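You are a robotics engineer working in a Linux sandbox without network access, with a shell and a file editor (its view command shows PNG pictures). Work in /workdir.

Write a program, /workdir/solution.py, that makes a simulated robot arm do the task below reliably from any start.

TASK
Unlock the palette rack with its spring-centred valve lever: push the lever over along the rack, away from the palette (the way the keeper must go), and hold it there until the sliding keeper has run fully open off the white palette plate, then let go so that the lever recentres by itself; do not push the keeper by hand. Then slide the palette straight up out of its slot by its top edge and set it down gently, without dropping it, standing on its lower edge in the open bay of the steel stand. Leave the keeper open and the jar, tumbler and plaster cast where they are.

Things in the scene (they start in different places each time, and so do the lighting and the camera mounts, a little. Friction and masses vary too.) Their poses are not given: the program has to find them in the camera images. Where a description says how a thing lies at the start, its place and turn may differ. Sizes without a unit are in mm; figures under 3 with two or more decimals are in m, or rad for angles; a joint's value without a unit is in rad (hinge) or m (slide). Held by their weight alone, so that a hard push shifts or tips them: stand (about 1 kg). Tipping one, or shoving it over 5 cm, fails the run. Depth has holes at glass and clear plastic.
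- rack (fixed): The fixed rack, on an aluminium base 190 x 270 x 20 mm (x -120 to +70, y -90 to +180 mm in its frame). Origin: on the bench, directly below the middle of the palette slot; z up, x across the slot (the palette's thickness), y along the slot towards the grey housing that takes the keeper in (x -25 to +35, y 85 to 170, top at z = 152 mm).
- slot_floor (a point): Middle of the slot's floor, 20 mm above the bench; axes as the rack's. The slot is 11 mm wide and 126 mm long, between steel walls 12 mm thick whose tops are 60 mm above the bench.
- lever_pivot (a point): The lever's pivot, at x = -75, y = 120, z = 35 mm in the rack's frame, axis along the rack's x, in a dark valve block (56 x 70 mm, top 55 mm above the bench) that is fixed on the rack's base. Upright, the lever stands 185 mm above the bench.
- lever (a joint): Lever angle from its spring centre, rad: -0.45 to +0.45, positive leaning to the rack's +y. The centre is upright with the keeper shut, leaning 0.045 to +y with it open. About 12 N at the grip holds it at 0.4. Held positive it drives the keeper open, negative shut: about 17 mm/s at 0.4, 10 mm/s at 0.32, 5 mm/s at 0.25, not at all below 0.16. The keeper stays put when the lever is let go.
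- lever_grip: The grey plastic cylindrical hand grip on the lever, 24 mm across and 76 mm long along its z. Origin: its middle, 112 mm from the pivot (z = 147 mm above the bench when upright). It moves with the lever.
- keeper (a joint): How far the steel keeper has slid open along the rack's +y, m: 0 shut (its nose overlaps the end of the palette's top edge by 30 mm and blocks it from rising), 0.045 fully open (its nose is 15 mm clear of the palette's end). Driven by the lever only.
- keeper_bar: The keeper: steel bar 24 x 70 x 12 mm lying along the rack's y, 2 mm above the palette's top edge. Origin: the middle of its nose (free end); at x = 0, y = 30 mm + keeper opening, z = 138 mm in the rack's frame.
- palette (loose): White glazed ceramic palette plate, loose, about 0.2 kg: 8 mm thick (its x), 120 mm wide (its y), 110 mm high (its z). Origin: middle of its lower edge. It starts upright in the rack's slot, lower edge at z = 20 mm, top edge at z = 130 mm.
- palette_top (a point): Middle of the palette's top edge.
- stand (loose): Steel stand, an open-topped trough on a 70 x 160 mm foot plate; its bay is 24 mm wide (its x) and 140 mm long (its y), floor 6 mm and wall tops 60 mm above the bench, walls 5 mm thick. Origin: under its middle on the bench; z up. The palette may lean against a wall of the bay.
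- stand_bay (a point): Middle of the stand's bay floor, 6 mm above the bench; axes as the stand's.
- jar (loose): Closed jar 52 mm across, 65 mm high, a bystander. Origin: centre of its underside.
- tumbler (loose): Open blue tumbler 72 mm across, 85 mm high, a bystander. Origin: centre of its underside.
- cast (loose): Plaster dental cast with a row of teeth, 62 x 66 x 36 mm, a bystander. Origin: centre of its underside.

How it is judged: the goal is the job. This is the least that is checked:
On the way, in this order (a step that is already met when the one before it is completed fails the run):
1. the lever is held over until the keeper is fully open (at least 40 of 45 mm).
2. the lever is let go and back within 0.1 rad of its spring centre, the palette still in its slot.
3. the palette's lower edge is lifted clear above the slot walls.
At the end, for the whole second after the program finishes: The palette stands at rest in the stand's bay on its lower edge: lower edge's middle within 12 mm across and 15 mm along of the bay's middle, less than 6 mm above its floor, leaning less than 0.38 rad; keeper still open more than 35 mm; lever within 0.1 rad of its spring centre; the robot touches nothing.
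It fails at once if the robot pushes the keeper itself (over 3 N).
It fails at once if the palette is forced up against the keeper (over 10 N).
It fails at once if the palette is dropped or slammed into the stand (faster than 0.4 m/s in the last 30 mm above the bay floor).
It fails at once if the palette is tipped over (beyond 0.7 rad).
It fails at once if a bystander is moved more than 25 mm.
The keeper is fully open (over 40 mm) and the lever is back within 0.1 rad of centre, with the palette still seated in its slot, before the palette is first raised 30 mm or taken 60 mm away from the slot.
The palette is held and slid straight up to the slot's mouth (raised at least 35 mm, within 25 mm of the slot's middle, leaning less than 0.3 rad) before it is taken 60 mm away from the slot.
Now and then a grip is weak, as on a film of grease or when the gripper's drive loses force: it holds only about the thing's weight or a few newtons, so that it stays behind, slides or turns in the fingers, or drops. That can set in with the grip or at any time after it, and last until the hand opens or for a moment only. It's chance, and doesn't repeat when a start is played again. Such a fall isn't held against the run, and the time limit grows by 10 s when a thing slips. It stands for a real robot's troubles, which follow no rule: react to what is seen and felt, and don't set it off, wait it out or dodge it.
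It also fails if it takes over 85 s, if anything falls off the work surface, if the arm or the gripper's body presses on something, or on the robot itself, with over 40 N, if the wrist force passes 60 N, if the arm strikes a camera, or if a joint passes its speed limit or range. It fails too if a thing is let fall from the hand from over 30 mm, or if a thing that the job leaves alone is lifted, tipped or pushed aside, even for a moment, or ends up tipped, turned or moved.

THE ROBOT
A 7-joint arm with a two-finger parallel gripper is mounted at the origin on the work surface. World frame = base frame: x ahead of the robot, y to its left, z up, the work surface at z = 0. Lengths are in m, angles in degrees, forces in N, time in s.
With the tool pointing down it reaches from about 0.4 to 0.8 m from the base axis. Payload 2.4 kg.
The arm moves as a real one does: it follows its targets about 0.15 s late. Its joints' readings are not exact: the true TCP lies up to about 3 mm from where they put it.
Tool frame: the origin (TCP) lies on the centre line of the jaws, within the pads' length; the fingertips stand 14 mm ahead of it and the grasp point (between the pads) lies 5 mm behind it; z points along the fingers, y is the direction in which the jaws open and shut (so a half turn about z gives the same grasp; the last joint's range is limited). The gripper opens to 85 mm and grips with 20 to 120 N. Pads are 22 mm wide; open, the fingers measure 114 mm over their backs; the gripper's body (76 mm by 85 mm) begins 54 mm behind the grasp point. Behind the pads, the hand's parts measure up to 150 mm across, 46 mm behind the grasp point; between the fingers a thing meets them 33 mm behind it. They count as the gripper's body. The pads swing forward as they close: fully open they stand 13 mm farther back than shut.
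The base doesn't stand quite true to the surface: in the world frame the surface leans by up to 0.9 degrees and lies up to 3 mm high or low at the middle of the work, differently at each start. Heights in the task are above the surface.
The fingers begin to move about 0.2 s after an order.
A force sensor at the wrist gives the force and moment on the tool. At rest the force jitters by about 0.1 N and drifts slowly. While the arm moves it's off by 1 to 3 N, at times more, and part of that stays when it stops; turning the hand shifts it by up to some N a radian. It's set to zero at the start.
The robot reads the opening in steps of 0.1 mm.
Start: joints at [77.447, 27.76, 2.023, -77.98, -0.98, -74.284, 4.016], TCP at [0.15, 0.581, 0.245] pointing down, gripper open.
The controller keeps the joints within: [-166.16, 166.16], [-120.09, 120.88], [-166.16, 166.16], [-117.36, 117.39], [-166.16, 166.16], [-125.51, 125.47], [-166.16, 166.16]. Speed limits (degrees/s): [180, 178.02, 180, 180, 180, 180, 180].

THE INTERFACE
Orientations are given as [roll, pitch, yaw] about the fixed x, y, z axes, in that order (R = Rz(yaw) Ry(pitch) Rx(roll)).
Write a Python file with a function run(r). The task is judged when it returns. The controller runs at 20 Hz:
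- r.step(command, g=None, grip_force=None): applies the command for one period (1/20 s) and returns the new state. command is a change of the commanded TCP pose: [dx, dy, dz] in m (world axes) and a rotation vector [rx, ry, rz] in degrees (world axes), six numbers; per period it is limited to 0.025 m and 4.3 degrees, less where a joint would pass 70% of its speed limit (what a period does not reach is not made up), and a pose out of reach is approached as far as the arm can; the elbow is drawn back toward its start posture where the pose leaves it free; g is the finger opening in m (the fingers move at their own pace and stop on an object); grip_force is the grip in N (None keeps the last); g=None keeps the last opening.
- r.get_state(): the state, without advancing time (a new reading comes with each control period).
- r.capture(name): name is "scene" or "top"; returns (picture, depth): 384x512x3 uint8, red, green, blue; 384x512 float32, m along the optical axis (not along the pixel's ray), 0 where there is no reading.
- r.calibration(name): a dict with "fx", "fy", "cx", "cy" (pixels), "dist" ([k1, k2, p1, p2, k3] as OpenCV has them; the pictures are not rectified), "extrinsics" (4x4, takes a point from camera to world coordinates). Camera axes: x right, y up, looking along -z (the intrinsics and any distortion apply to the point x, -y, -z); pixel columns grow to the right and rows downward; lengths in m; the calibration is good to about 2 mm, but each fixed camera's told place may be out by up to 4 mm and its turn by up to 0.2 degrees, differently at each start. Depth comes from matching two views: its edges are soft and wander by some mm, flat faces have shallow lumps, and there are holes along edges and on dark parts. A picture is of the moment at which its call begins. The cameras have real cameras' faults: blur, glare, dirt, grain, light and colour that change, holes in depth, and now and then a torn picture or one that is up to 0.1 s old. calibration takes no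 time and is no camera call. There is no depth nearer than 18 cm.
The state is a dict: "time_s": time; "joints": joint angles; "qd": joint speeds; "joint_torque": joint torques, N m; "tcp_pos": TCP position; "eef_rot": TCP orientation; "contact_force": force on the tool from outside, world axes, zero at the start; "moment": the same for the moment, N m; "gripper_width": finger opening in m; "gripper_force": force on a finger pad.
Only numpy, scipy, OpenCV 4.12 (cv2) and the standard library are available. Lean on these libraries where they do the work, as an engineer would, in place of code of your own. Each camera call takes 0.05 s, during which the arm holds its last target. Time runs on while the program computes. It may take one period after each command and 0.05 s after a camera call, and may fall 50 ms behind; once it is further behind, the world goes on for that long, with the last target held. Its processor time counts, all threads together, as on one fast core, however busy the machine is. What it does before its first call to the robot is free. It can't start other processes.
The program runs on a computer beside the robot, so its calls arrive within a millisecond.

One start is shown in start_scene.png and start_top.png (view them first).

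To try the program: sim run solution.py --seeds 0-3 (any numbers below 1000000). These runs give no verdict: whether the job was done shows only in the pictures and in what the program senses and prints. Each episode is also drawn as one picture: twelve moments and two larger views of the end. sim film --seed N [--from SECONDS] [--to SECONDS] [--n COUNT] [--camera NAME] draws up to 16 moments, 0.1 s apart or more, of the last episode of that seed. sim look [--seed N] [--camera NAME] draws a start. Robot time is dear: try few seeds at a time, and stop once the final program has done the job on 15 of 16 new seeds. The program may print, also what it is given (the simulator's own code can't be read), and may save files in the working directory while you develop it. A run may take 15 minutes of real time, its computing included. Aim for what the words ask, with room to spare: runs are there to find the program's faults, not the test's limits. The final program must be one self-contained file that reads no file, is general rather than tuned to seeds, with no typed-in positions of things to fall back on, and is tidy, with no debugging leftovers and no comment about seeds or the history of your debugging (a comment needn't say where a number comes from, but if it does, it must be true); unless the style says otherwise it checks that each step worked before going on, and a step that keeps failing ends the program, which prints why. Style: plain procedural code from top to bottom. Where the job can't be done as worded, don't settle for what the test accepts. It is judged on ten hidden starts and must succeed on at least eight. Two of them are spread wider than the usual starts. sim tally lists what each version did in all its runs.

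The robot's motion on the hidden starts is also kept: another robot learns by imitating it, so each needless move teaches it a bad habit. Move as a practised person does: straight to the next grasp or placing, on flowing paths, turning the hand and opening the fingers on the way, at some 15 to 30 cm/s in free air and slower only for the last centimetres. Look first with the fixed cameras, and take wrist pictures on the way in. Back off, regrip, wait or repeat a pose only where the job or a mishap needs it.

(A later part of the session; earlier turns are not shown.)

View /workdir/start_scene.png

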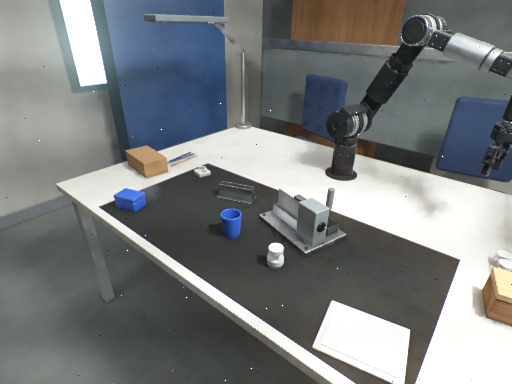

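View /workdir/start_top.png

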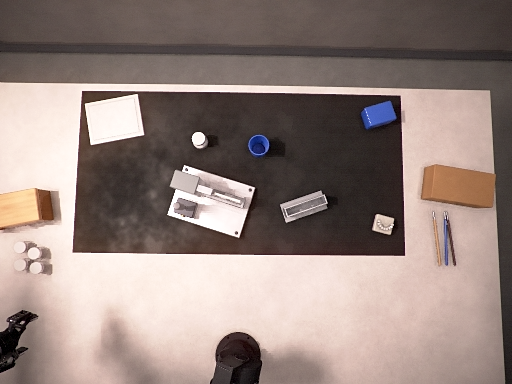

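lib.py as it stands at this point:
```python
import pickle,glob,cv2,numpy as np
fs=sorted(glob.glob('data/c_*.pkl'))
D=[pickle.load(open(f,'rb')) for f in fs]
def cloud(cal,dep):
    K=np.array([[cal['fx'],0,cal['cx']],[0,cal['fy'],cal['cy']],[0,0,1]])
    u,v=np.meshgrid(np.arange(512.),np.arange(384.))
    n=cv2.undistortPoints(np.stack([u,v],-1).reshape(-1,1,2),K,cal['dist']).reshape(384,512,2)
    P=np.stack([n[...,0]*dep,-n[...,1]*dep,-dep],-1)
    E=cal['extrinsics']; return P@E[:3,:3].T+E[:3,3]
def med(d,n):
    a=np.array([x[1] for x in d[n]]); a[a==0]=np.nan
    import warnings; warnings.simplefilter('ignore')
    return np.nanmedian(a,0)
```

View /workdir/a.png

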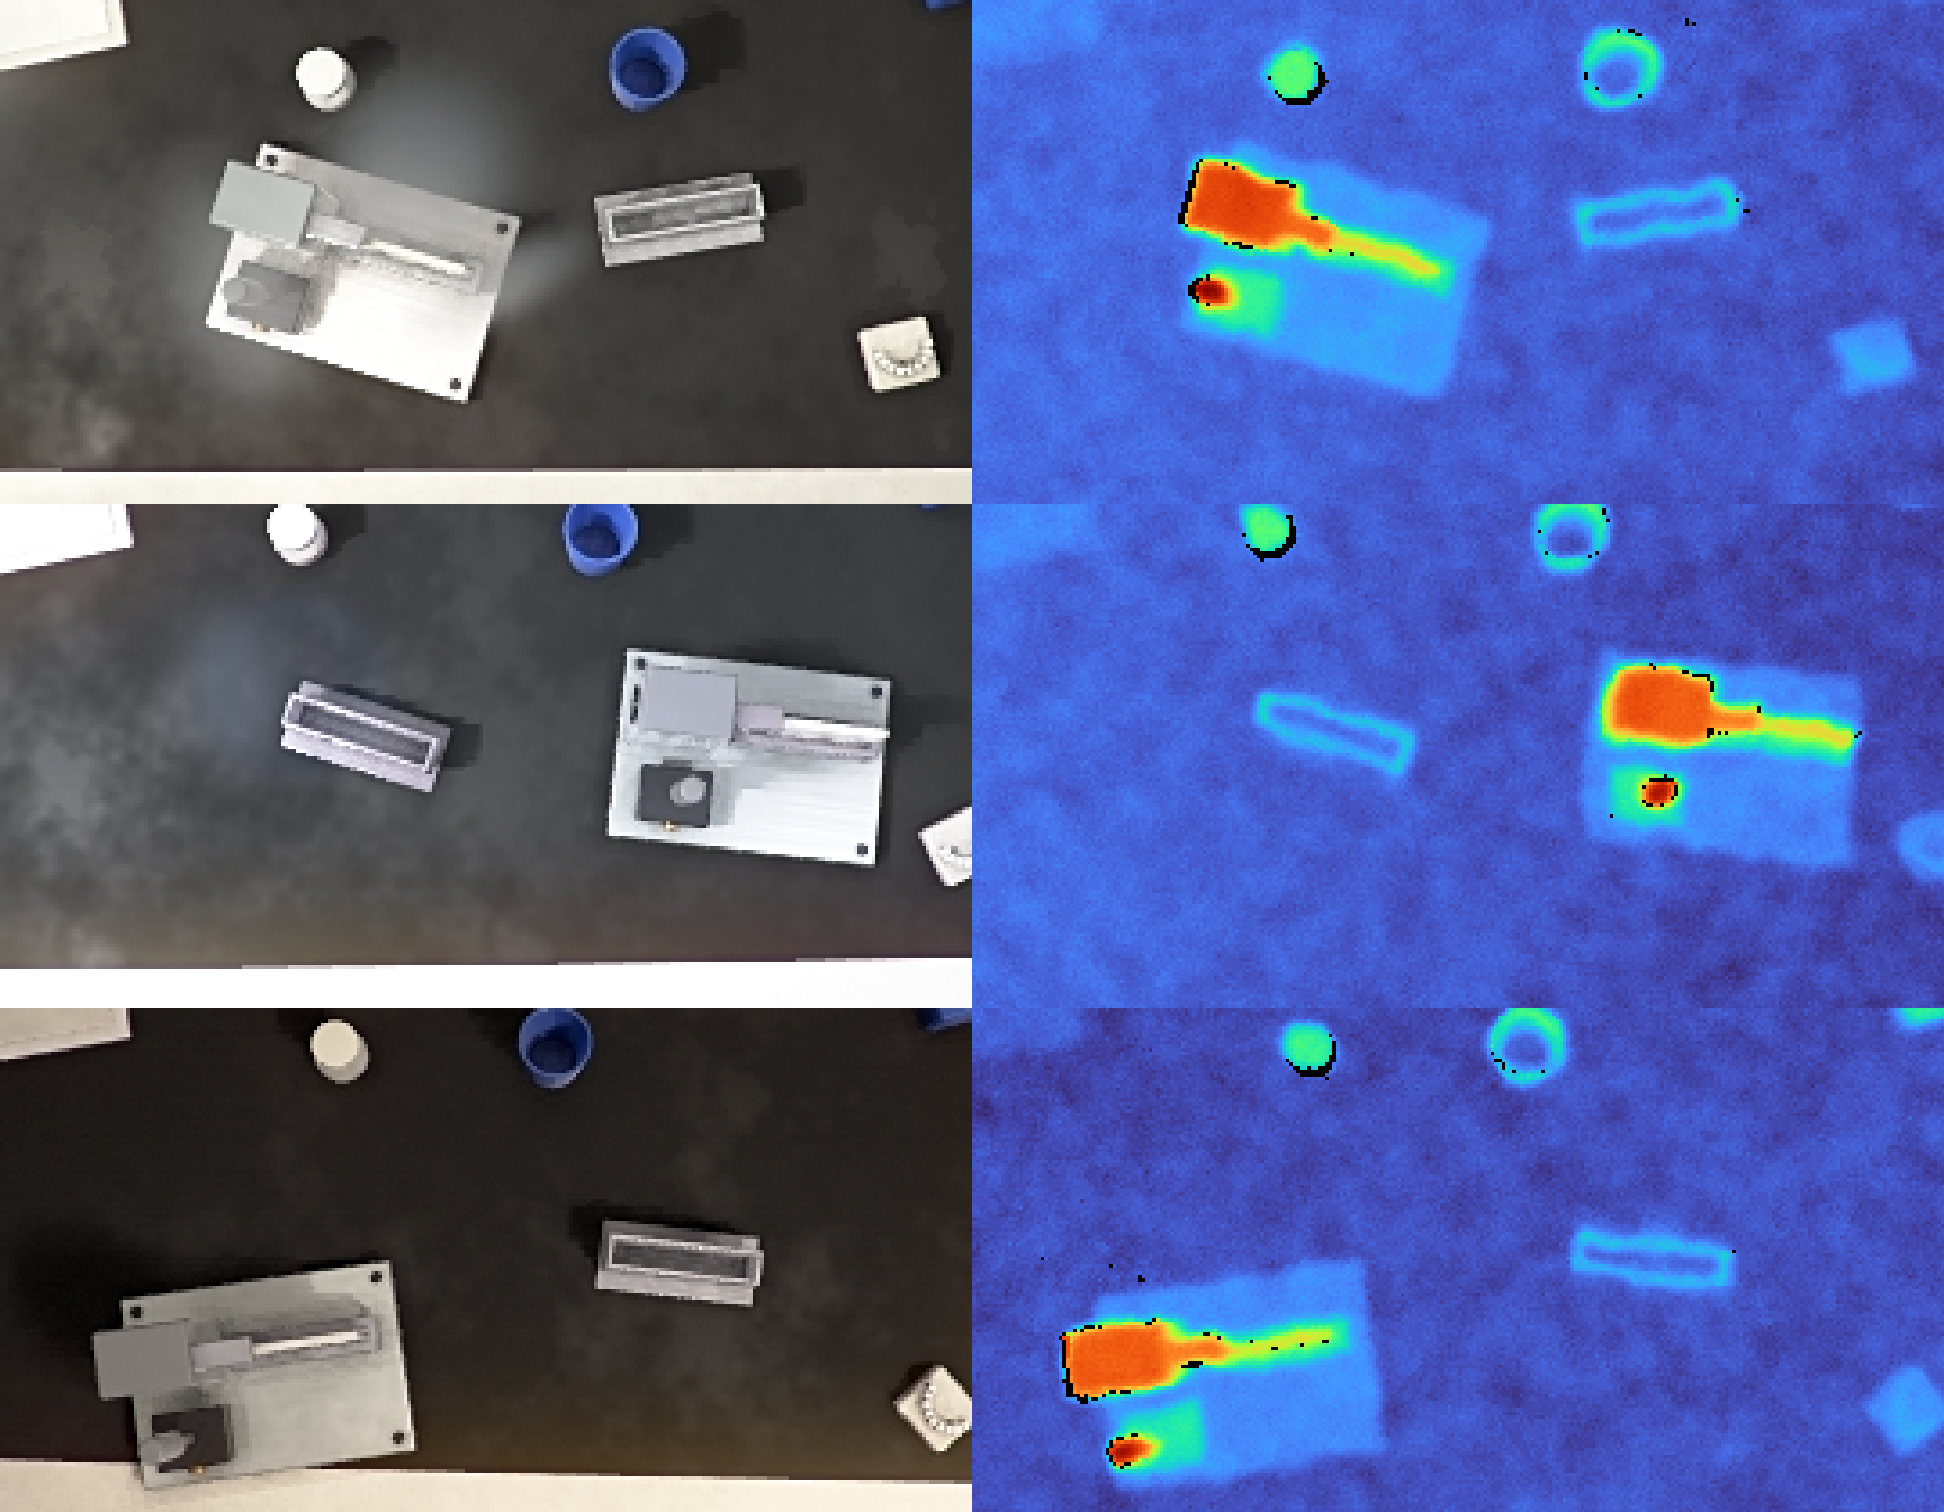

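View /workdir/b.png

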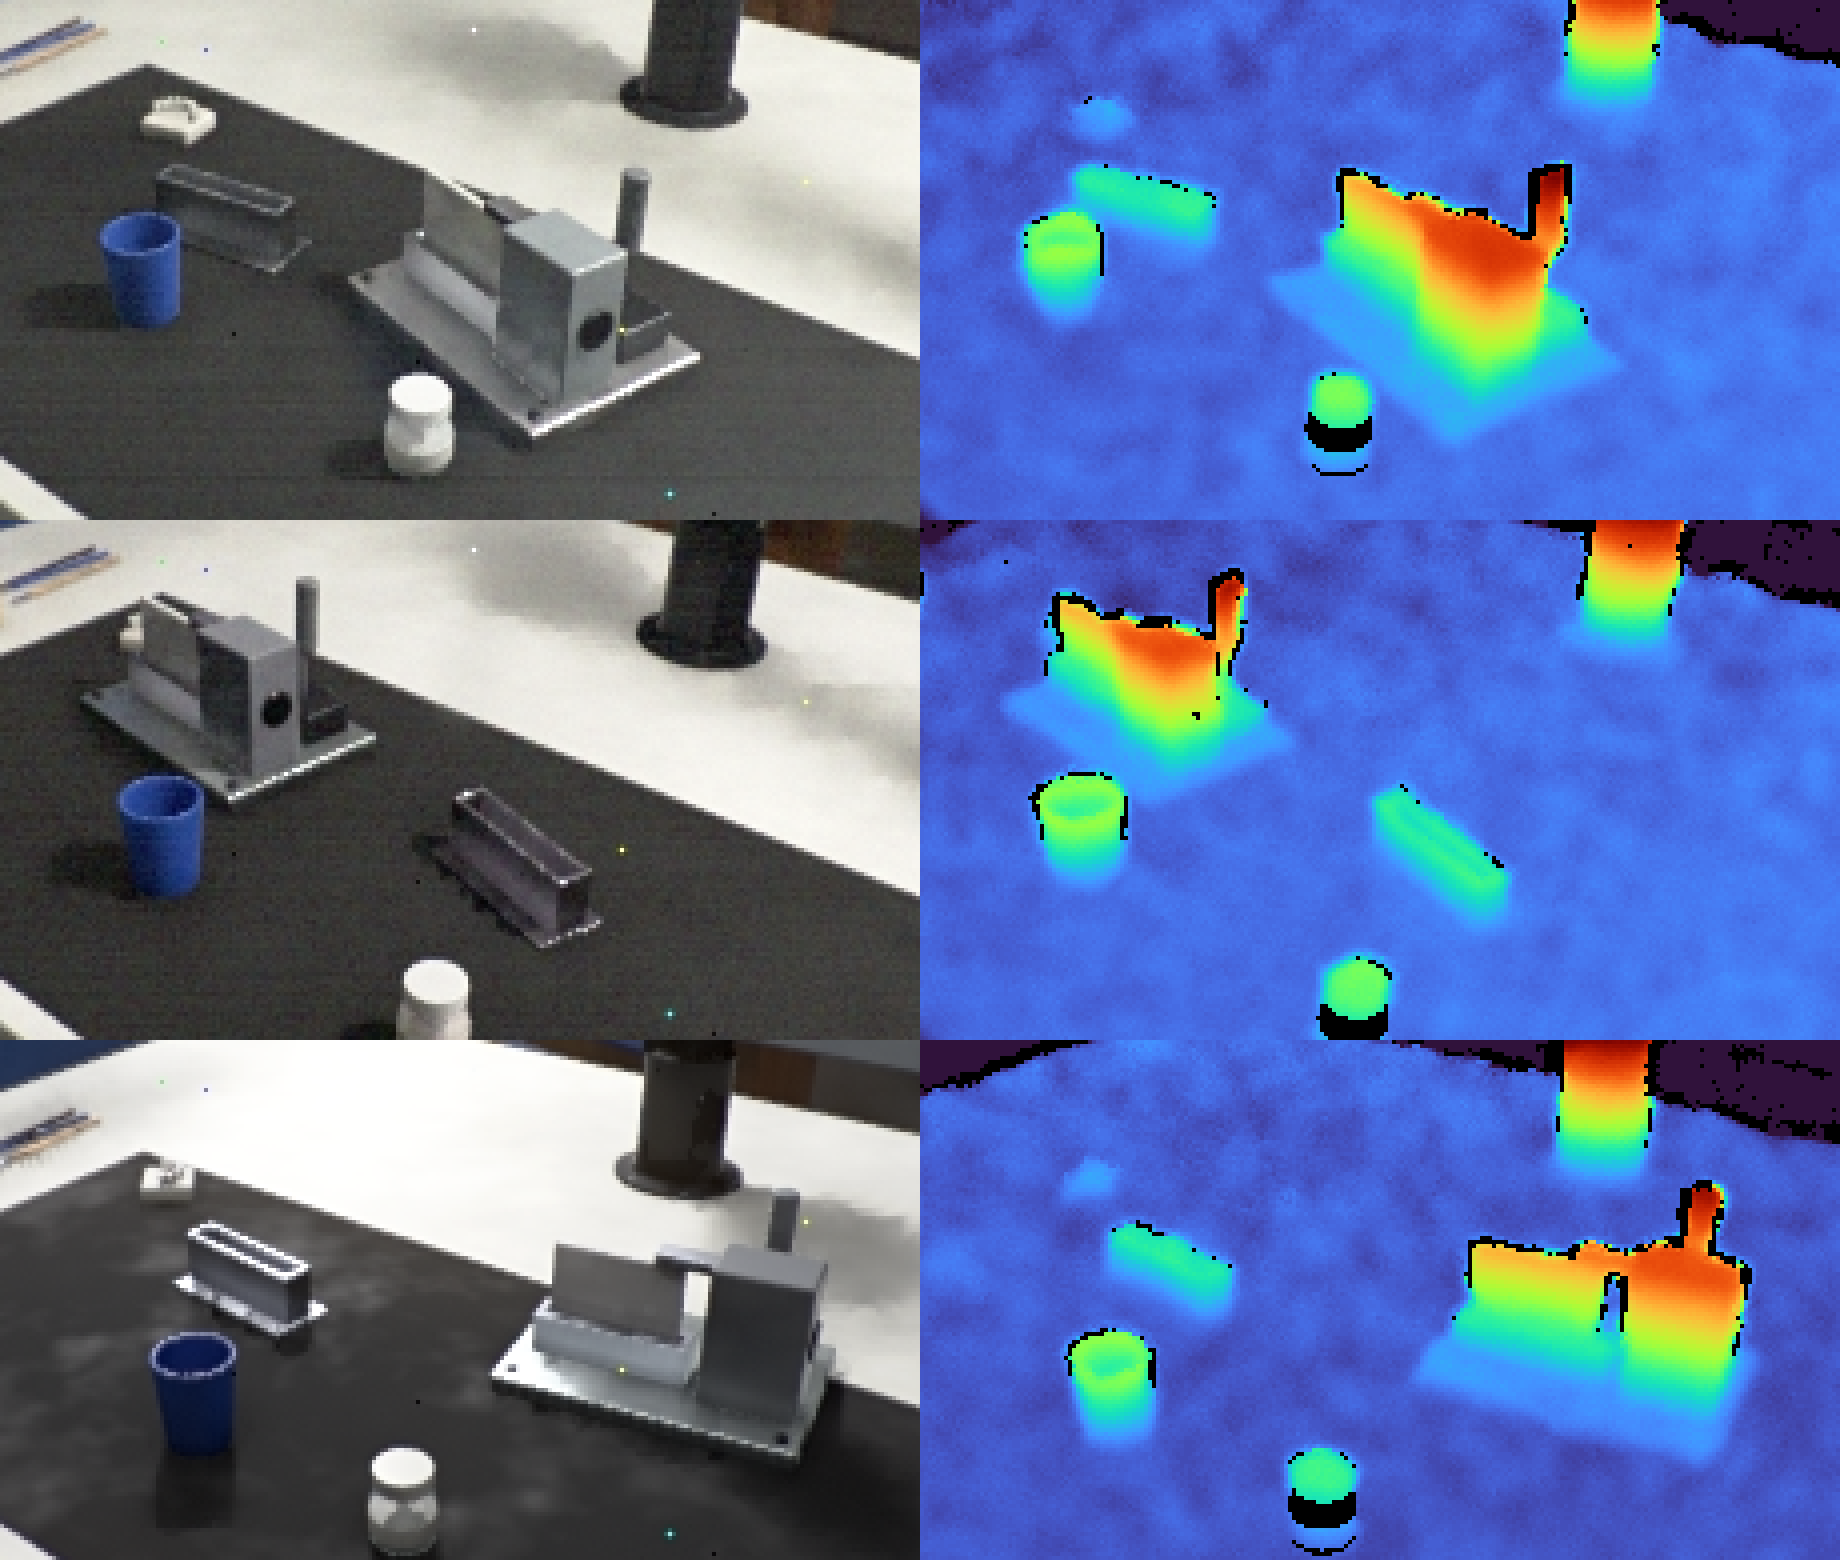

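```bash
cd /workdir; cat > per.py <<'E'
import cv2
import numpy as np
from scipy.optimize import least_squares
from scipy.spatial.transform import Rotation

# Boxes as (x0, x1, y0, y1, z0, z1) in each thing's own frame, lowest top first.
RACK = np.array([
    [-120, 70, -90, 180, 0, 20],      # base
    [-103, -47, 85, 155, 20, 55],     # valve block
    [-17.5, 17.5, -75, 75, 20, 60],   # slot walls
    [-4, 4, -60, 60, 60, 130],        # palette
    [-12, 12, 30, 85, 132, 144],      # keeper, shut
    [-25, 35, 85, 170, 20, 152],      # housing
    [-85, -65, 110, 130, 109, 185],   # lever grip
]) / 1000
STAND = np.array([
    [-35, 35, -80, 80, 0, 6],         # foot
    [-17, -12, -75, 75, 6, 60],       # walls
    [12, 17, -75, 75, 6, 60],
    [-12, 12, -75, -70, 6, 60],
    [-12, 12, 70, 75, 6, 60],
]) / 1000
CELL = 0.005
MAP_ORIGIN = np.array([0.1, -0.8])
MAP_SHAPE = (180, 320)


def transform(pose, points):
    return np.asarray(points) @ pose[:3, :3].T + pose[:3, 3]


def planar_pose(x, y, yaw):
    c, s = np.cos(yaw), np.sin(yaw)
    return np.array([[c, -s, 0, x], [s, c, 0, y], [0, 0, 1, 0], [0, 0, 0, 1]])


def read_camera(r, name):
    cal = r.calibration(name)
    K = np.array([[cal["fx"], 0, cal["cx"]], [0, cal["fy"], cal["cy"]], [0, 0, 1]])
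    dist = np.asarray(cal["dist"], float)
    pose = np.asarray(cal["extrinsics"]) @ np.diag([1, -1, -1, 1])
    pixels = np.mgrid[:384, :512][::-1].reshape(2, -1).T.astype(np.float32)
    flat = cv2.undistortPoints(pixels[:, None], K, dist).reshape(384, 512, 2)
    rays = np.dstack([flat, np.ones((384, 512))]) @ pose[:3, :3].T
    return {"name": name, "K": K, "dist": dist, "pose": pose, "rays": rays}


def project(camera, points):
    local = transform(np.linalg.inv(camera["pose"]), points).reshape(-1, 3)
    return cv2.projectPoints(local, np.zeros(3), np.zeros(3), camera["K"], camera["dist"])[0][:, 0]


def look(r, camera, count):
    shots = [r.capture(camera["name"]) for _ in range(count)]
    grey = np.median([cv2.cvtColor(p, cv2.COLOR_RGB2GRAY) for p, _ in shots], axis=0)
    depths = np.sort([d for _, d in shots], axis=0)
    middle = (count + (depths == 0).sum(0).clip(0, count - 1)) // 2
    depth = np.take_along_axis(depths, middle[None], 0)[0]
    points = camera["pose"][:3, 3] + camera["rays"][depth > 0] * depth[depth > 0, None]
    return grey.astype(np.float32), points


def fit_bench(points):
    x, y, z = points[::7].T
    near = (x > 0.2) & (x < 0.85) & (abs(y) < 0.55) & (abs(z) < 0.03)
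    A, z = np.c_[x, y, np.ones_like(x)][near], z[near]
    keep = np.ones(len(z), bool)
    for band in (0.012, 0.008, 0.006, 0.006):
        plane = np.linalg.lstsq(A[keep], z[keep], rcond=None)[0]
        keep = abs(A @ plane - z) < band
    bench = np.eye(4)
    bench[:3, :3] = Rotation.from_rotvec([plane[1], -plane[0], 0]).as_matrix()
    bench[2, 3] = plane[2]
    return bench


def height_map(points):
    cells = np.rint((points[:, :2] - MAP_ORIGIN) / CELL).astype(int)
    inside = (cells >= 0).all(1) & (cells < MAP_SHAPE).all(1) & (points[:, 2] < 0.21)
    heights = np.zeros(MAP_SHAPE, np.float32)
    np.maximum.at(heights, tuple(cells[inside].T), points[inside, 2].astype(np.float32))
    return heights


def locate(heights, boxes, turn):
    half = int(np.hypot(abs(boxes[:, :2]).max(), abs(boxes[:, 2:4]).max()) / CELL) + 3
    fine = (np.arange(5 * (2 * half + 1)) - 5 * half - 2) * CELL / 5
    model = np.zeros((len(fine), len(fine)), np.float32)
    for x0, x1, y0, y1, _, top in boxes:
        model[np.ix_((fine >= x0) & (fine < x1), (fine >= y0) & (fine < y1))] = top
    model = cv2.GaussianBlur(model, (0, 0), 4)[2::5, 2::5].copy()
    padded = np.pad(heights, half)
    x, y = np.indices(MAP_SHAPE) * CELL + MAP_ORIGIN[:, None, None]
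    reachable = abs(np.hypot(x, y) - 0.6) < 0.28
    best = (-1,)
    for yaw in range(0, turn, 6):
        turned = cv2.warpAffine(model, cv2.getRotationMatrix2D((half, half), yaw, 1), model.shape)
        score = cv2.matchTemplate(padded, turned, cv2.TM_CCOEFF_NORMED) * reachable
        at = np.unravel_index(score.argmax(), MAP_SHAPE)
        best = max(best, (score[at], x[at], y[at], np.radians(yaw)))
    return np.array(best[1:]), best[0]


def visible_faces(boxes, eye):
    faces = []
    for i, box in enumerate(boxes):
        corners = np.array(np.meshgrid(box[:2], box[2:4], box[4:], indexing="ij")).transpose(1, 2, 3, 0)
        for axis in range(3):
            for side in range(2):
                if (eye[axis] - box[2 * axis + side]) * (2 * side - 1) > 0:
                    quad = corners.take(side, axis).reshape(4, 3)[[0, 1, 3, 2]]
                    inward = box[2 * axis + side] * (2 * side - 1) < 0
                    faces.append(((box[5], axis == 2, not inward), quad))
    return np.array([quad for _, quad in sorted(faces, key=lambda f: f[0])])


def refine(camera, grey, bench, boxes, guess):
    S = 6
    pose = bench @ planar_pose(*guess)
    faces = visible_faces(boxes, transform(np.linalg.inv(pose), camera["pose"][:3, 3]))
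    outline = project(camera, transform(pose, faces))
    corner = np.maximum(outline.min(0).astype(int) - 6, 0)
    end = outline.max(0).astype(int) + 7
    patch = grey[corner[1]:end[1], corner[0]:end[0]]
    h, w = patch.shape
    def detail(im):
        return cv2.GaussianBlur(im, (0, 0), 0.7) - cv2.GaussianBlur(im, (0, 0), 2.5)
    target = detail(patch)
    region = cv2.fillConvexPoly(np.zeros((h, w), np.uint8), cv2.convexHull(np.rint(outline - corner).astype(np.int32)), 1)
    region = cv2.dilate(region, np.ones((7, 7), np.uint8)) > 0

    def draw(p, shades):
        quads = (project(camera, transform(bench @ planar_pose(*p), faces)) - corner + 0.5) * S - 0.5
        canvas = np.zeros((h * S, w * S), np.uint8)
        for quad, shade in zip(np.rint(quads * 16).astype(np.int32).reshape(-1, 4, 2), shades):
            cv2.fillConvexPoly(canvas, quad, int(shade), shift=4)
        return canvas
    ...
E
echo
```

```bash
cd /workdir; python - <<'E'
s=open('per.py').read()
s=s[:s.index('def refine')]+'''def refine(camera, grey, bench, boxes, guess):
    fine = 5
    pose = bench @ planar_pose(*guess)
    faces = visible_faces(boxes, transform(np.linalg.inv(pose), camera["pose"][:3, 3]))
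    outline = project(camera, transform(pose, faces))
    corner = np.maximum(outline.min(0).astype(int) - 5, 0)
    end = outline.max(0).astype(int) + 7
    patch = grey[corner[1]:end[1], corner[0]:end[0]]
    h, w = patch.shape
    count = len(faces) + 1
    bins = np.arange(h * w).reshape(h, w).repeat(fine, 0).repeat(fine, 1) * count
    units = np.array([0.001, 0.001, 0.01])

    def edges(image):
        image = cv2.GaussianBlur(image, (5, 5), 0.7)
        return (image - cv2.blur(image, (5, 5))).reshape(h * w, -1)

    target = edges(patch)[:, 0]

    def mismatch(shift):
        quads = project(camera, transform(bench @ planar_pose(*(guess + shift * units)), faces))
        quads = np.rint(((quads - corner + 0.5) * fine - 0.5) * 16).astype(np.int32)
        labels = np.zeros(bins.shape, np.uint8)
        for i, quad in enumerate(quads.reshape(-1, 4, 2)):
            cv2.fillConvexPoly(labels, quad, i + 1, shift=4)
        cover = np.bincount((bins + labels).ravel(), minlength=h * w * count)
        A = edges(cover.reshape(h, w, count).astype(np.float32) / fine ** 2)
        shades = np.linalg.solve(A.T @ A + 0.02 * np.eye(count), A.T @ target)
        return 1 - (A.T @ target) @ shades / (target @ target)

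    fit = minimize(mismatch, np.zeros(3), method="Nelder-Mead", options={
        "initial_simplex": np.vstack([np.zeros(3), 3 * np.eye(3)]) - 0.75, "xatol": 0.25, "fatol": 0.01})
    return guess + fit.x * units, 1 - fit.fun
'''
s=s.replace('import least_squares','import minimize')
open('per.py','w').write(s)
E
cat > t.py <<'E'
from lib import D
from per import *
import time,types,itertools,sys
cv2.setNumThreads(1)
np.set_printoptions(precision=1,suppress=True,linewidth=200)
tiles=[]
for d in D:
    it={n:itertools.cycle(d[n]) for n in('top','scene')}
    r=types.SimpleNamespace(calibration=lambda n:d[n+'_cal'],capture=lambda n:next(it[n]))
    top=read_camera(r,'top'); sc=read_camera(r,'scene')
    t=time.process_time()
    g,P=look(r,top,3); B=fit_bench(P); H=height_map(transform(np.linalg.inv(B),P))
    rk,s1=locate(H,RACK,360)
    xy=np.indices(MAP_SHAPE).reshape(2,-1).T*CELL+MAP_ORIGIN
    l=transform(np.linalg.inv(planar_pose(*rk)),np.c_[xy,xy[:,0]*0])
    H2=H*~((l[:,0]>-.135)&(l[:,0]<.085)&(l[:,1]>-.105)&(l[:,1]<.195)).reshape(MAP_SHAPE)
    st,s2=locate(H2,STAND,180)
    t1=time.process_time()
    rk2,q1=refine(top,g,B,RACK,rk); st2,q2=refine(top,g,B,STAND,st)
    t2=time.process_time()
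    u=np.array([1e3,1e3,57.3])
    g3,_=look(r,top,2)
    rk3,_=refine(top,g3,B,RACK,rk+[.003,-.003,.03]); st3,_=refine(top,g3,B,STAND,st+[.003,-.003,.03])
    gs,Ps=look(r,sc,3); Bs=fit_bench(Ps)
    rk4,q3=refine(sc,gs,Bs,RACK,rk2); st4,q4=refine(sc,gs,Bs,STAND,st2)
    print('%.2f %.2f | %.2f %.2f %.2f %.2f'%(t1-t,t2-t1,s1,s2,q1,q2),rk2*u,st2*u,'coarse',(rk-rk2)*u,(st-st2)*u,'rep',(rk3-rk2)*u,(st3-st2)*u)
    print('     scene %.2f %.2f'%(q3,q4),(rk4-rk2)*u,(st4-st2)*u,'bench',B[:3,2]*57.3,Bs[:3,2]*57.3,transform(B,[.55,0,0])[2]*1e3,transform(Bs,[.55,0,0])[2]*1e3)
    for bx,p in((RACK,rk2),(STAND,st2)):
        T=B@planar_pose(*p); c=project(top,transform(T,[[bx[0,:2].mean(),bx[0,2:4].mean(),.04]]))[0].astype(int)
        hw=52 if bx is RACK else 30; k=320/(2*hw)
        im=cv2.cvtColor(cv2.resize(g[c[1]-hw:c[1]+hw,c[0]-hw:c[0]+hw].astype(np.uint8),(320,320),interpolation=cv2.INTER_CUBIC),cv2.COLOR_GRAY2BGR)
        for b in bx:
            q=project(top,transform(T,[[b[0],b[2],b[5]],[b[1],b[2],b[5]],[b[1],b[3],b[5]],[b[0],b[3],b[5]]]))
            cv2.polylines(im,[np.rint((q-c+hw+.5)*k-.5).astype(np.int32)],True,(0,0,255))
        tiles.append(im)
cv2.imwrite('a.png',np.vstack([np.hstack(tiles[i:i+6]) for i in range(0,24,6)]))
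E
OMP_NUM_THREADS=1 OPENBLAS_NUM_THREADS=1 python t.py
```

View /workdir/a.png

```text
0.21 0.07 | 0.92 0.90 0.65 0.84 [561.8  62.1 343.3] [ 602.4 -200.8    9.4] coarse [-1.8  2.9 -1.3] [ 2.6 -4.2 -3.4] rep [-0.   0.3 -0. ] [-0.1 -0.  -0.2]
     scene 0.30 0.42 [-6.1  3.2 -0.3] [-6.8 -2.4 -0.3] bench [-0.1 -0.6 57.3] [ 0.  -0.7 57.3] 2.90384935338846 6.214100420726126
0.20 0.09 | 0.93 0.89 0.64 0.67 [ 549.2 -279.1   15.5] [643.2 234.4  -3.4] coarse [-4.2 -0.9 -3.5] [-3.2  0.6  3.4] rep [-0.4  0.  -0.2] [0.2 0.1 0.1]
     scene 0.26 0.81 [ 8.8 -0.9 -0.8] [ 5.6 -6.7 -0.4] bench [ 0.6 -0.2 57.3] [ 0.4 -0.2 57.3] 7.0177579275755555 -0.9404071761384561
0.21 0.09 | 0.93 0.83 0.45 0.81 [492.3 241.4 346. ] [ 662.  -135.3  162.1] coarse [2.7 3.6 2. ] [ 3.   0.3 -0.1] rep [ 0.1 -0.1 -0. ] [-0.2  0.1  0.1]
     scene 0.31 0.68 [ 0.8  8.5 -0.9] [-0.2  8.2 -0.2] bench [-0.5 -0.7 57.3] [-0.4 -0.9 57.3] 8.533042342921714 -1.8687945269113266
0.20 0.06 | 0.93 0.92 0.74 0.82 [ 572.9 -317.1  352.5] [580.4 116.3 161.6] coarse [2.1 2.1 1.5] [ 4.6 -1.3  0.4] rep [0.1 0.3 0. ] [ 0.  -0.  -0.1]
     scene 0.21 0.21 [-4.3 -7.8  3.1] [ 9.3 -3.8  1.1] bench [-0.1 -0.7 57.3] [-0.1 -0.7 57.3] 0.2628336928071829 6.697486887648916
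0.19 0.07 | 0.94 0.92 0.54 0.81 [ 498.9 -295.     2.8] [649.9  74.  166.1] coarse [6.1 0.  3.2] [5.1 1.  2. ] rep [0.1 0.1 0.1] [1.2 5.4 0.3]
     scene 0.28 0.26 [ 8.1  5.9 -0.5] [5.1 0.7 0.6] bench [-1.  -0.1 57.3] [-1.2 -0.3 57.3] 0.21714450465659674 -0.09000416239671703
0.20 0.07 | 0.89 0.91 0.77 0.89 [548.5 267.8 345.3] [ 613.  -206.3  167. ] coarse [-3.5  2.2 -3.3] [ 2.  -3.7  1. ] rep [0.1 0.  0.2] [ 6.1 -1.3 -0.2]
     scene 0.46 0.40 [4.6 0.5 0.7] [ 6.6  5.2 -0.6] bench [ 0.5  0.2 57.3] [ 0.5  0.  57.3] -0.38649430030200316 7.461000699600518
0.19 0.07 | 0.91 0.88 0.75 0.87 [532.2 132.3 355.9] [ 596.3 -171.7  173.4] coarse [-2.2 -2.3 -1.9] [ 3.7 -3.3  0.6] rep [-0.   0.1 -0. ] [-0.  -0.1  0.1]
     scene 0.42 0.46 [7.3 2.1 0.6] [ 6.8  4.  -0.1] bench [ 0.5  0.  57.3] [ 0.4 -0.2 57.3] 1.3763445115560569 4.181587071557992
0.20 0.06 | 0.94 0.87 0.68 0.87 [ 545.1 -221.9  350.8] [508.  235.4  12.9] coarse [4.9 1.9 3.3] [ 2.   4.6 -0.9] rep [0.1 0.2 0. ] [-0.2  0.2  0.1]
     scene 0.21 0.38 [7.2 8.5 0.1] [-3.8  4.   0.6] bench [-0.7 -0.7 57.3] [-0.4 -0.8 57.3] 6.410071565581492 5.3599827645733225
0.20 0.08 | 0.95 0.90 0.52 0.86 [476.1 156.5   9.6] [ 566.3 -209.8  174.8] coarse [3.9 3.5 2.4] [-1.3 -0.2 -0.8] rep [-0.   0.1  0.1] [-0.1 -0.2 -0. ]
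     scene 0.35 0.76 [ 8.5  6.4 -0.2] [ 6.1  4.5 -0.3] bench [ 0.2  0.1 57.3] [ 0.   0.2 57.3] -2.486558773385383 0.7251673420686833
0.20 0.06 | 0.92 0.80 0.69 0.68 [ 558.2 -129.5    9.4] [675.3  78.4  16.5] coarse [-3.2 -0.5 -3.4] [-0.3  1.6 -4.5] rep [-0.4 -0.1 -0.1] [0.2 0.  0.1]
     scene 0.21 0.30 [-7.1  4.7 -1.8] [-4.9  1.4  0.9] bench [ 0.4  0.3 57.3] [ 0.2  0.1 57.3] 2.6057997539737436 -4.018013432904034
0.20 0.06 | 0.94 0.86 0.78 0.83 [524.8  83.3 348. ] [ 589.9 -276.9   13.5] coarse [0.2 1.7 0.1] [ 0.1 -3.1  4.5] rep [-0.1 -0.1  0. ] [-0.2  0.5  0. ]
     scene 0.19 0.18 [ 2.2 -5.7  0.7] [5.2 7.6 0.3] bench [ 0.6 -0.5 57.3] [ 0.3 -0.3 57.3] 1.5839782748710527 2.880751915609783
0.19 0.07 | 0.91 0.81 0.71 0.84 [535.4 109.  343.9] [ 622.7 -172.4  165.4] coarse [-0.4  1.  -1.8] [ 2.3 -2.6  2.6] rep [ 0.2 -0.   0.2] [ 0.  -0.5 -0.2]
     scene 0.51 0.67 [5.4 0.  0.2] [ 6.  -0.7 -0.6] bench [-0.3  0.3 57.3] [-0.5  0.2 57.3] 0.7484878656809791 -2.5297950546985066
```

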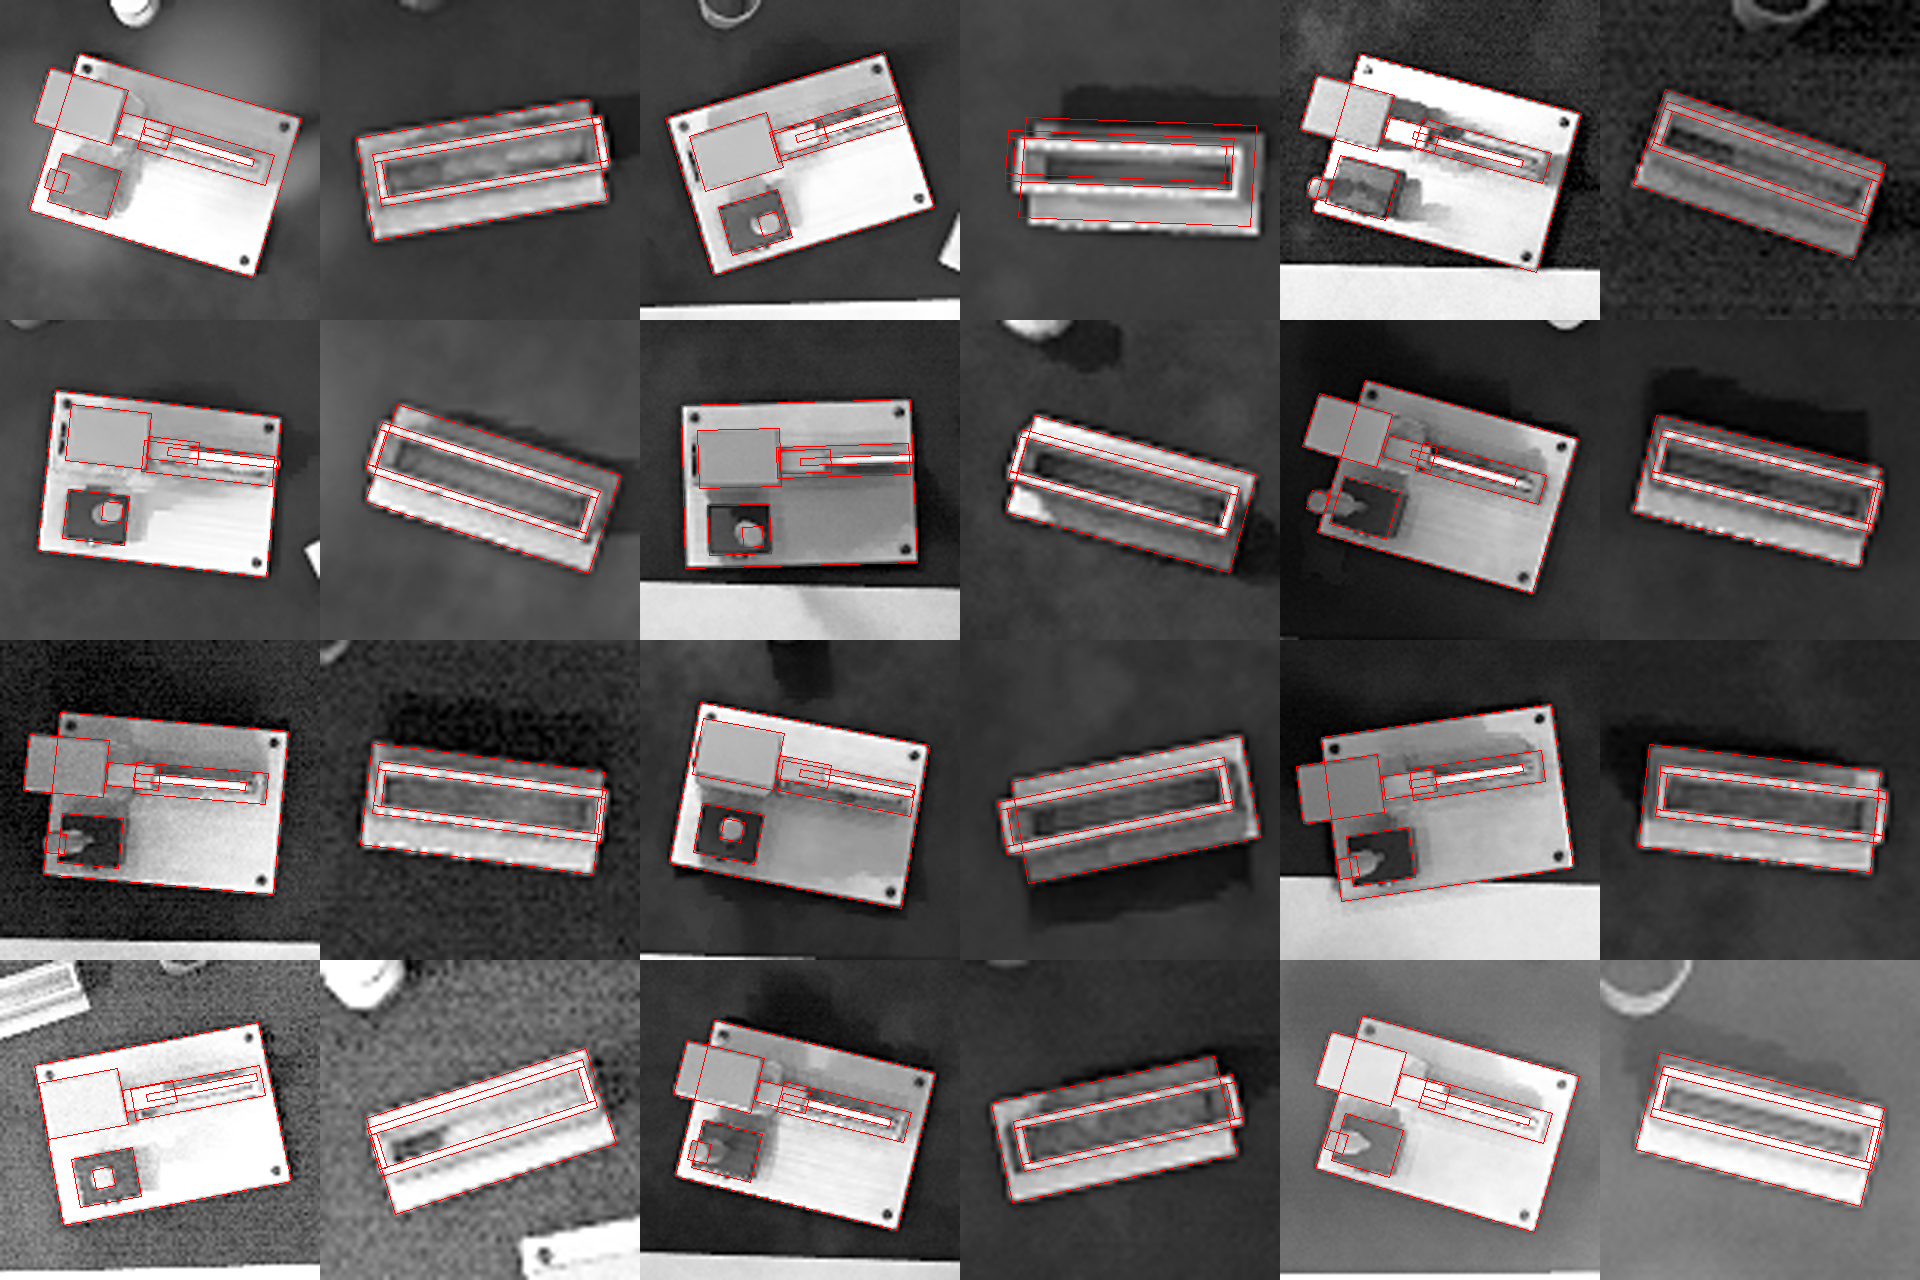

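```bash
cd /workdir; python - <<'E'
s=open('per.py').read()
a=s.index('    fit = minimize'); 
s=s[:a]+'''    grid = np.mgrid[-spread:spread + 1, -spread:spread + 1, -1:2].reshape(3, -1).T * 3.0
    fits = [minimize(mismatch, start, method="Nelder-Mead", options={
        "initial_simplex": start + np.vstack([np.zeros(3), 2 * np.eye(3)]) - 0.5, "xatol": 0.25, "fatol": 0.01})
        for start in sorted(grid, key=mismatch)[:spread]]
    fit = min(fits, key=lambda f: f.fun)
    return guess + fit.x * units, 1 - fit.fun
'''
s=s.replace('boxes, guess):','boxes, guess):\n    spread = 3 if boxes is STAND else 1')
open('per.py','w').write(s)
E
OMP_NUM_THREADS=1 OPENBLAS_NUM_THREADS=1 python t.py | cut -c1-170
cat > mot.py <<'E'

DT = 0.05
LOG=[]; PICS=[]
def command(r, hand, position, rotation=None, **grip):
    rotation = hand["rotation"] if rotation is None else rotation
    turn = (rotation * hand["rotation"].inv()).as_rotvec(degrees=True)
    state = r.step(np.r_[position - hand["position"], turn], **grip)
    hand.update(position=np.array(position), rotation=rotation)
    LOG.append(dict(state,cmd=np.array(position),tag=hand.get('tag')))
    return state

def plan(points, speed, accel=0.7, radius=0.06):
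    points = np.array(points)
    path = [points[:1]]
    u = np.linspace(0, 1, 30)[:, None]
    for i in range(1, len(points) - 1):
        ends = []
        for j in (i - 1, i + 1):
            leg = points[j] - points[i]
            share = 0.95 if j in (0, len(points) - 1) else 0.49
            ends.append(points[i] + leg * min(share, radius / max(np.linalg.norm(leg), 1e-6)))
        path.append((1 - u) ** 2 * ends[0] + 2 * u * (1 - u) * points[i] + u ** 2 * ends[1])
    path = np.vstack(path + [points[-1:]])
    along = np.r_[0, np.cumsum(np.linalg.norm(np.diff(path, axis=0), axis=1))]
    s = np.linspace(0, along[-1], 200)
    path = np.array([np.interp(s, along, c) for c in path.T]).T
    bend = np.linalg.norm(np.gradient(np.gradient(path, s, axis=0), s, axis=0), axis=1)
    v = np.minimum(speed, np.sqrt(accel / (bend + 1e-6)))
    v[[0, -1]] = 0
    v = np.sqrt((v ** 2 + 2 * accel * abs(s[:, None] - s)).min(1))
    t = np.r_[0, np.cumsum(2 * s[1] / (v[1:] + v[:-1]))]
    ticks = np.linspace(0, t[-1], int(t[-1] / DT) + 2)[1:]
    return np.array([np.interp(ticks, t, c) for c in path.T]).T

def glide(r, hand, points, speed, rotation=None, **grip):
    path = plan([hand["position"], *points], speed)
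    start = hand["rotation"]
    turn = np.zeros(3) if rotation is None else (rotation * start.inv()).as_rotvec()
    for i, p in enumerate(path):
        u = min(1,(i + 1) / len(path)/0.85)
        command(r, hand, p, Rotation.from_rotvec(turn * u * u * (3 - 2 * u)) * start, **grip)

def hold(r,hand,n,**g):
    for i in range(n): command(r,hand,hand['position'],**g)
def snap(r,tag):
    PICS.append((tag,r.get_state(),r.capture('top'),r.capture('scene')))
def run(r):
    import pickle,time
    top=read_camera(r,'top')
    g,P=look(r,top,3); B=fit_bench(P); H=height_map(transform(np.linalg.inv(B),P))
    rk,s1=locate(H,RACK,360)
    xy=np.indices(MAP_SHAPE).reshape(2,-1).T*CELL+MAP_ORIGIN
    l=transform(np.linalg.inv(planar_pose(*rk)),np.c_[xy,xy[:,0]*0])
    H2=H*~((l[:,0]>-.135)&(l[:,0]<.085)&(l[:,1]>-.105)&(l[:,1]<.195)).reshape(MAP_SHAPE)
    st,s2=locate(H2,STAND,180)
    rk,q1=refine(top,g,B,RACK,rk); st,q2=refine(top,g,B,STAND,st)
    if st[2]>np.pi/2: st[2]-=np.pi
    R=B@planar_pose(*rk); S=B@planar_pose(*st)
    dz=-0.7*transform(B,[.55,0,0])[2]; R[2,3]+=dz; S[2,3]+=dz
    s=r.get_state(); print(s['time_s'],rk,st)
    hand=dict(position=s['tcp_pos'],rotation=Rotation.from_euler('xyz',s['eef_rot'],degrees=True))
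    down=Rotation.from_euler('xyz',[180,0,90],degrees=True)
    snap(r,'start')
    hand['tag']='go'
    glide(r,hand,transform(R,[[-.075,.075,.24],[-.075,.08,.172]]),.3,Rotation.from_matrix(R[:3,:3])*down,g=0.0,grip_force=40)
    hand['tag']='push'
    glide(r,hand,transform(R,[[-.075,.149,.172]]),.06)
    hand['tag']='hold'
    for i in range(4):
        hold(r,hand,20); snap(r,'hold')
    hand['tag']='more'
    f0=r.get_state()['contact_force']
    for i in range(20):
        s=command(r,hand,hand['position']+R[:3,1]*.0007)
        if np.linalg.norm(s['contact_force']-f0)>6: break
    hand['tag']='back'
    glide(r,hand,transform(R,[[-.075,.06,.172]]),.12)
    snap(r,'back')
    hand['tag']='topal'
    glide(r,hand,transform(R,[[0,0,.175],[0,0,.115]]),.2,g=.04)
    hold(r,hand,5);snap(r,'pre')
    hand['tag']='close'
    hold(r,hand,25,g=0,grip_force=60)
    hand['tag']='lift'
    glide(r,hand,transform(R,[[0,0,.18]]),.08)
    hold(r,hand,5);snap(r,'lift')
    hand['tag']='carry'
    glide(r,hand,[transform(R,[0,0,.32]),transform(S,[0,0,.32]),transform(S,[0,0,.18])],.25,Rotation.from_matrix(S[:3,:3])*down)
    hold(r,hand,5);snap(r,'over')
    hand['tag']='down'
    f0=r.get_state()['contact_force']
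    for i in range(90):
        s=command(r,hand,hand['position']-S[:3,2]*(.003 if i<22 else .001))
        if (s['contact_force']-f0)[2]>4: break
    hand['tag']='open'
    hold(r,hand,15,g=.04)
    hand['tag']='up'
    glide(r,hand,transform(S,[[0,0,.2]]),.2)
    hold(r,hand,5);snap(r,'end')
    pickle.dump(dict(LOG=LOG,PICS=PICS,R=R,S=S,B=B,dz=dz,cal={n:r.calibration(n) for n in('top','scene')}),open('/workdir/data/e_%d_%d.pkl'%(rk[0]*1e3,rk[1]*1e3),'wb'))
E
cat per.py mot.py > exp.py; sim run exp.py --seeds 0-1; ls pics data
```

```text
0.18 0.15 | 0.92 0.90 0.64 0.84 [562.   62.3 343.5] [ 602.3 -200.7    9.3] coarse [-2.   2.7 -1.5] [ 2.7 -4.3 -3.3] rep [ 0. -0.  0.] [ 0.1 -0.2 -0.2]
     scene 0.30 0.42 [-6.3  3.2 -0.3] [-6.2 -2.3 -0. ] bench [-0.1 -0.6 57.3] [ 0.  -0.7 57.3] 2.90384935338846 6.214100420726126
0.19 0.16 | 0.93 0.89 0.63 0.87 [ 548.4 -279.2   15.4] [637.2 228.3  -3.5] coarse [-3.4 -0.8 -3.4] [2.8 6.7 3.5] rep [0.4 0.5 0.2] [-0. -0.  0.]
     scene 0.25 0.82 [ 5.8 -2.3 -1.9] [11.8 -0.8 -0.6] bench [ 0.6 -0.2 57.3] [ 0.4 -0.2 57.3] 7.0177579275755555 -0.9404071761384561
0.18 0.16 | 0.93 0.83 0.45 0.81 [492.6 241.5 346.2] [ 662.  -135.4  162.2] coarse [2.4 3.5 1.8] [ 3.   0.4 -0.2] rep [-0.  0.  0.] [-0.1  0.1 -0. ]
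     scene 0.31 0.68 [ 0.2  7.5 -0.8] [-0.4  7.8 -0.3] bench [-0.5 -0.7 57.3] [-0.4 -0.9 57.3] 8.533042342921714 -1.8687945269113266
0.18 0.15 | 0.93 0.92 0.74 0.83 [ 573.1 -317.   352.5] [580.3 115.8 161.7] coarse [1.9 2.  1.5] [ 4.7 -0.8  0.3] rep [-0.1  0.3  0. ] [ 0. -0.  0.]
     scene 0.22 0.28 [-7.2 -9.1  1.2] [11.1  4.6  0.1] bench [-0.1 -0.7 57.3] [-0.1 -0.7 57.3] 0.2628336928071829 6.697486887648916
0.19 0.15 | 0.94 0.92 0.54 0.81 [ 499.  -294.8    2.9] [650.   74.1 166. ] coarse [ 6.  -0.2  3.1] [5.  0.9 2. ] rep [-0.1 -0.1 -0.1] [-0.1 -0.3  0.3]
     scene 0.28 0.30 [ 6.9  7.2 -1.3] [6.4 6.4 0.7] bench [-1.  -0.1 57.3] [-1.2 -0.3 57.3] 0.21714450465659674 -0.09000416239671703
0.19 0.17 | 0.89 0.91 0.77 0.89 [548.6 267.9 345.5] [ 613.1 -206.1  167. ] coarse [-3.6  2.1 -3.5] [ 1.9 -3.9  1. ] rep [ 0.2 -0.  -0.1] [-0.  0.  0.]
     scene 0.46 0.40 [4.3 0.4 0.2] [ 6.5  4.9 -0.7] bench [ 0.5  0.2 57.3] [ 0.5  0.  57.3] -0.38649430030200316 7.461000699600518
0.18 0.14 | 0.91 0.88 0.75 0.87 [532.2 132.4 355.9] [ 596.3 -171.7  173.6] coarse [-2.2 -2.4 -1.9] [ 3.7 -3.3  0.5] rep [ 0.  -0.  -0.1] [-0.   0.  -0.1]
     scene 0.41 0.47 [7.5 1.9 0.6] [ 6.8  4.2 -0.8] bench [ 0.5  0.  57.3] [ 0.4 -0.2 57.3] 1.3763445115560569 4.181587071557992
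0.18 0.14 | 0.94 0.87 0.68 0.87 [ 545.1 -221.8  350.7] [508.  235.4  12.9] coarse [4.9 1.8 3.3] [ 2.   4.6 -0.9] rep [-0.1  0.   0.1] [0. 0. 0.]
     scene 0.21 0.55 [ 5.1  6.7 -0.8] [6.6 6.9 0.5] bench [-0.7 -0.7 57.3] [-0.4 -0.8 57.3] 6.410071565581492 5.3599827645733225
0.18 0.16 | 0.95 0.90 0.52 0.86 [475.9 156.4   9.7] [ 566.2 -209.9  174.8] coarse [4.1 3.6 2.3] [-1.2 -0.1 -0.8] rep [0.1 0.  0. ] [-0.1  0.   0. ]
     scene 0.35 0.76 [ 8.6  6.3 -0.3] [ 5.9  5.3 -0.2] bench [ 0.2  0.1 57.3] [ 0.   0.2 57.3] -2.486558773385383 0.7251673420686833
0.19 0.15 | 0.92 0.80 0.69 0.68 [ 558.2 -129.3    9.5] [675.3  78.5  16.6] coarse [-3.2 -0.7 -3.5] [-0.3  1.5 -4.6] rep [ 0.1 -0.2 -0.1] [0.2 0.  0. ]
     scene 0.21 0.30 [-7.5  4.  -1.8] [-4.6  1.1  0.9] bench [ 0.4  0.3 57.3] [ 0.2  0.1 57.3] 2.6057997539737436 -4.018013432904034
0.19 0.16 | 0.94 0.86 0.78 0.83 [524.6  83.3 347.9] [ 589.9 -276.8   13.5] coarse [0.4 1.7 0.1] [ 0.1 -3.2  4.5] rep [ 0.1 -0.   0. ] [ 0.  -0.2  0.1]
     scene 0.20 0.18 [ 1.9 -6.3  0.2] [5.3 7.6 0.2] bench [ 0.6 -0.5 57.3] [ 0.3 -0.3 57.3] 1.5839782748710527 2.880751915609783
0.18 0.15 | 0.91 0.81 0.72 0.84 [535.4 108.9 343.8] [ 622.7 -172.5  165.3] coarse [-0.4  1.1 -1.8] [ 2.3 -2.5  2.7] rep [0.4 0.2 0.2] [ 0.2 -0.2 -0. ]
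     scene 0.51 0.67 [ 5.6 -0.3  0.4] [ 5.9 -0.6 -0.5] bench [-0.3  0.3 57.3] [-0.5  0.2 57.3] 0.7484878656809791 -2.5297950546985066
seed 0: ran (23.07 s, 0.37 s of it while the program computed)
  peaks (forces smoothed over 0.04 s; joint_speed as a share of its limit): {'wrist_N': 15.83, 'joint_speed': 0.23}
  printed:
    0.4583 [0.56208982 0.06200749 5.9940061 ] [ 0.60224515 -0.20069793  0.1613323 ]
seed 1: ran (24.74 s, 0.34 s of it while the program computed)
  peaks (forces smoothed over 0.04 s; joint_speed as a share of its limit): {'wrist_N': 19.1, 'joint_speed': 0.37}
  printed:
    0.4917 [ 0.54899864 -0.27909895  0.27122711] [ 0.6371599   0.22881157 -0.06148058]
seed 0 drawn, picture: /workdir/pics/film_14_0.png
seed 1 drawn, picture: /workdir/pics/film_14_1.png
2 run
data:
c_1799219878982802696.pkl
c_1799219879064880691.pkl
c_1799219891297269632.pkl
c_1799219891372162967.pkl
c_1799219891393924736.pkl
c_1799219891475442141.pkl
c_1799219896872374129.pkl
c_1799219896947736205.pkl
c_1799219897173643661.pkl
c_1799219897224466338.pkl
c_1799219901691213002.pkl
c_1799219901854437862.pkl
e_548_-279.pkl
e_562_62.pkl

pics:
film_14_0.png
film_14_1.png
```

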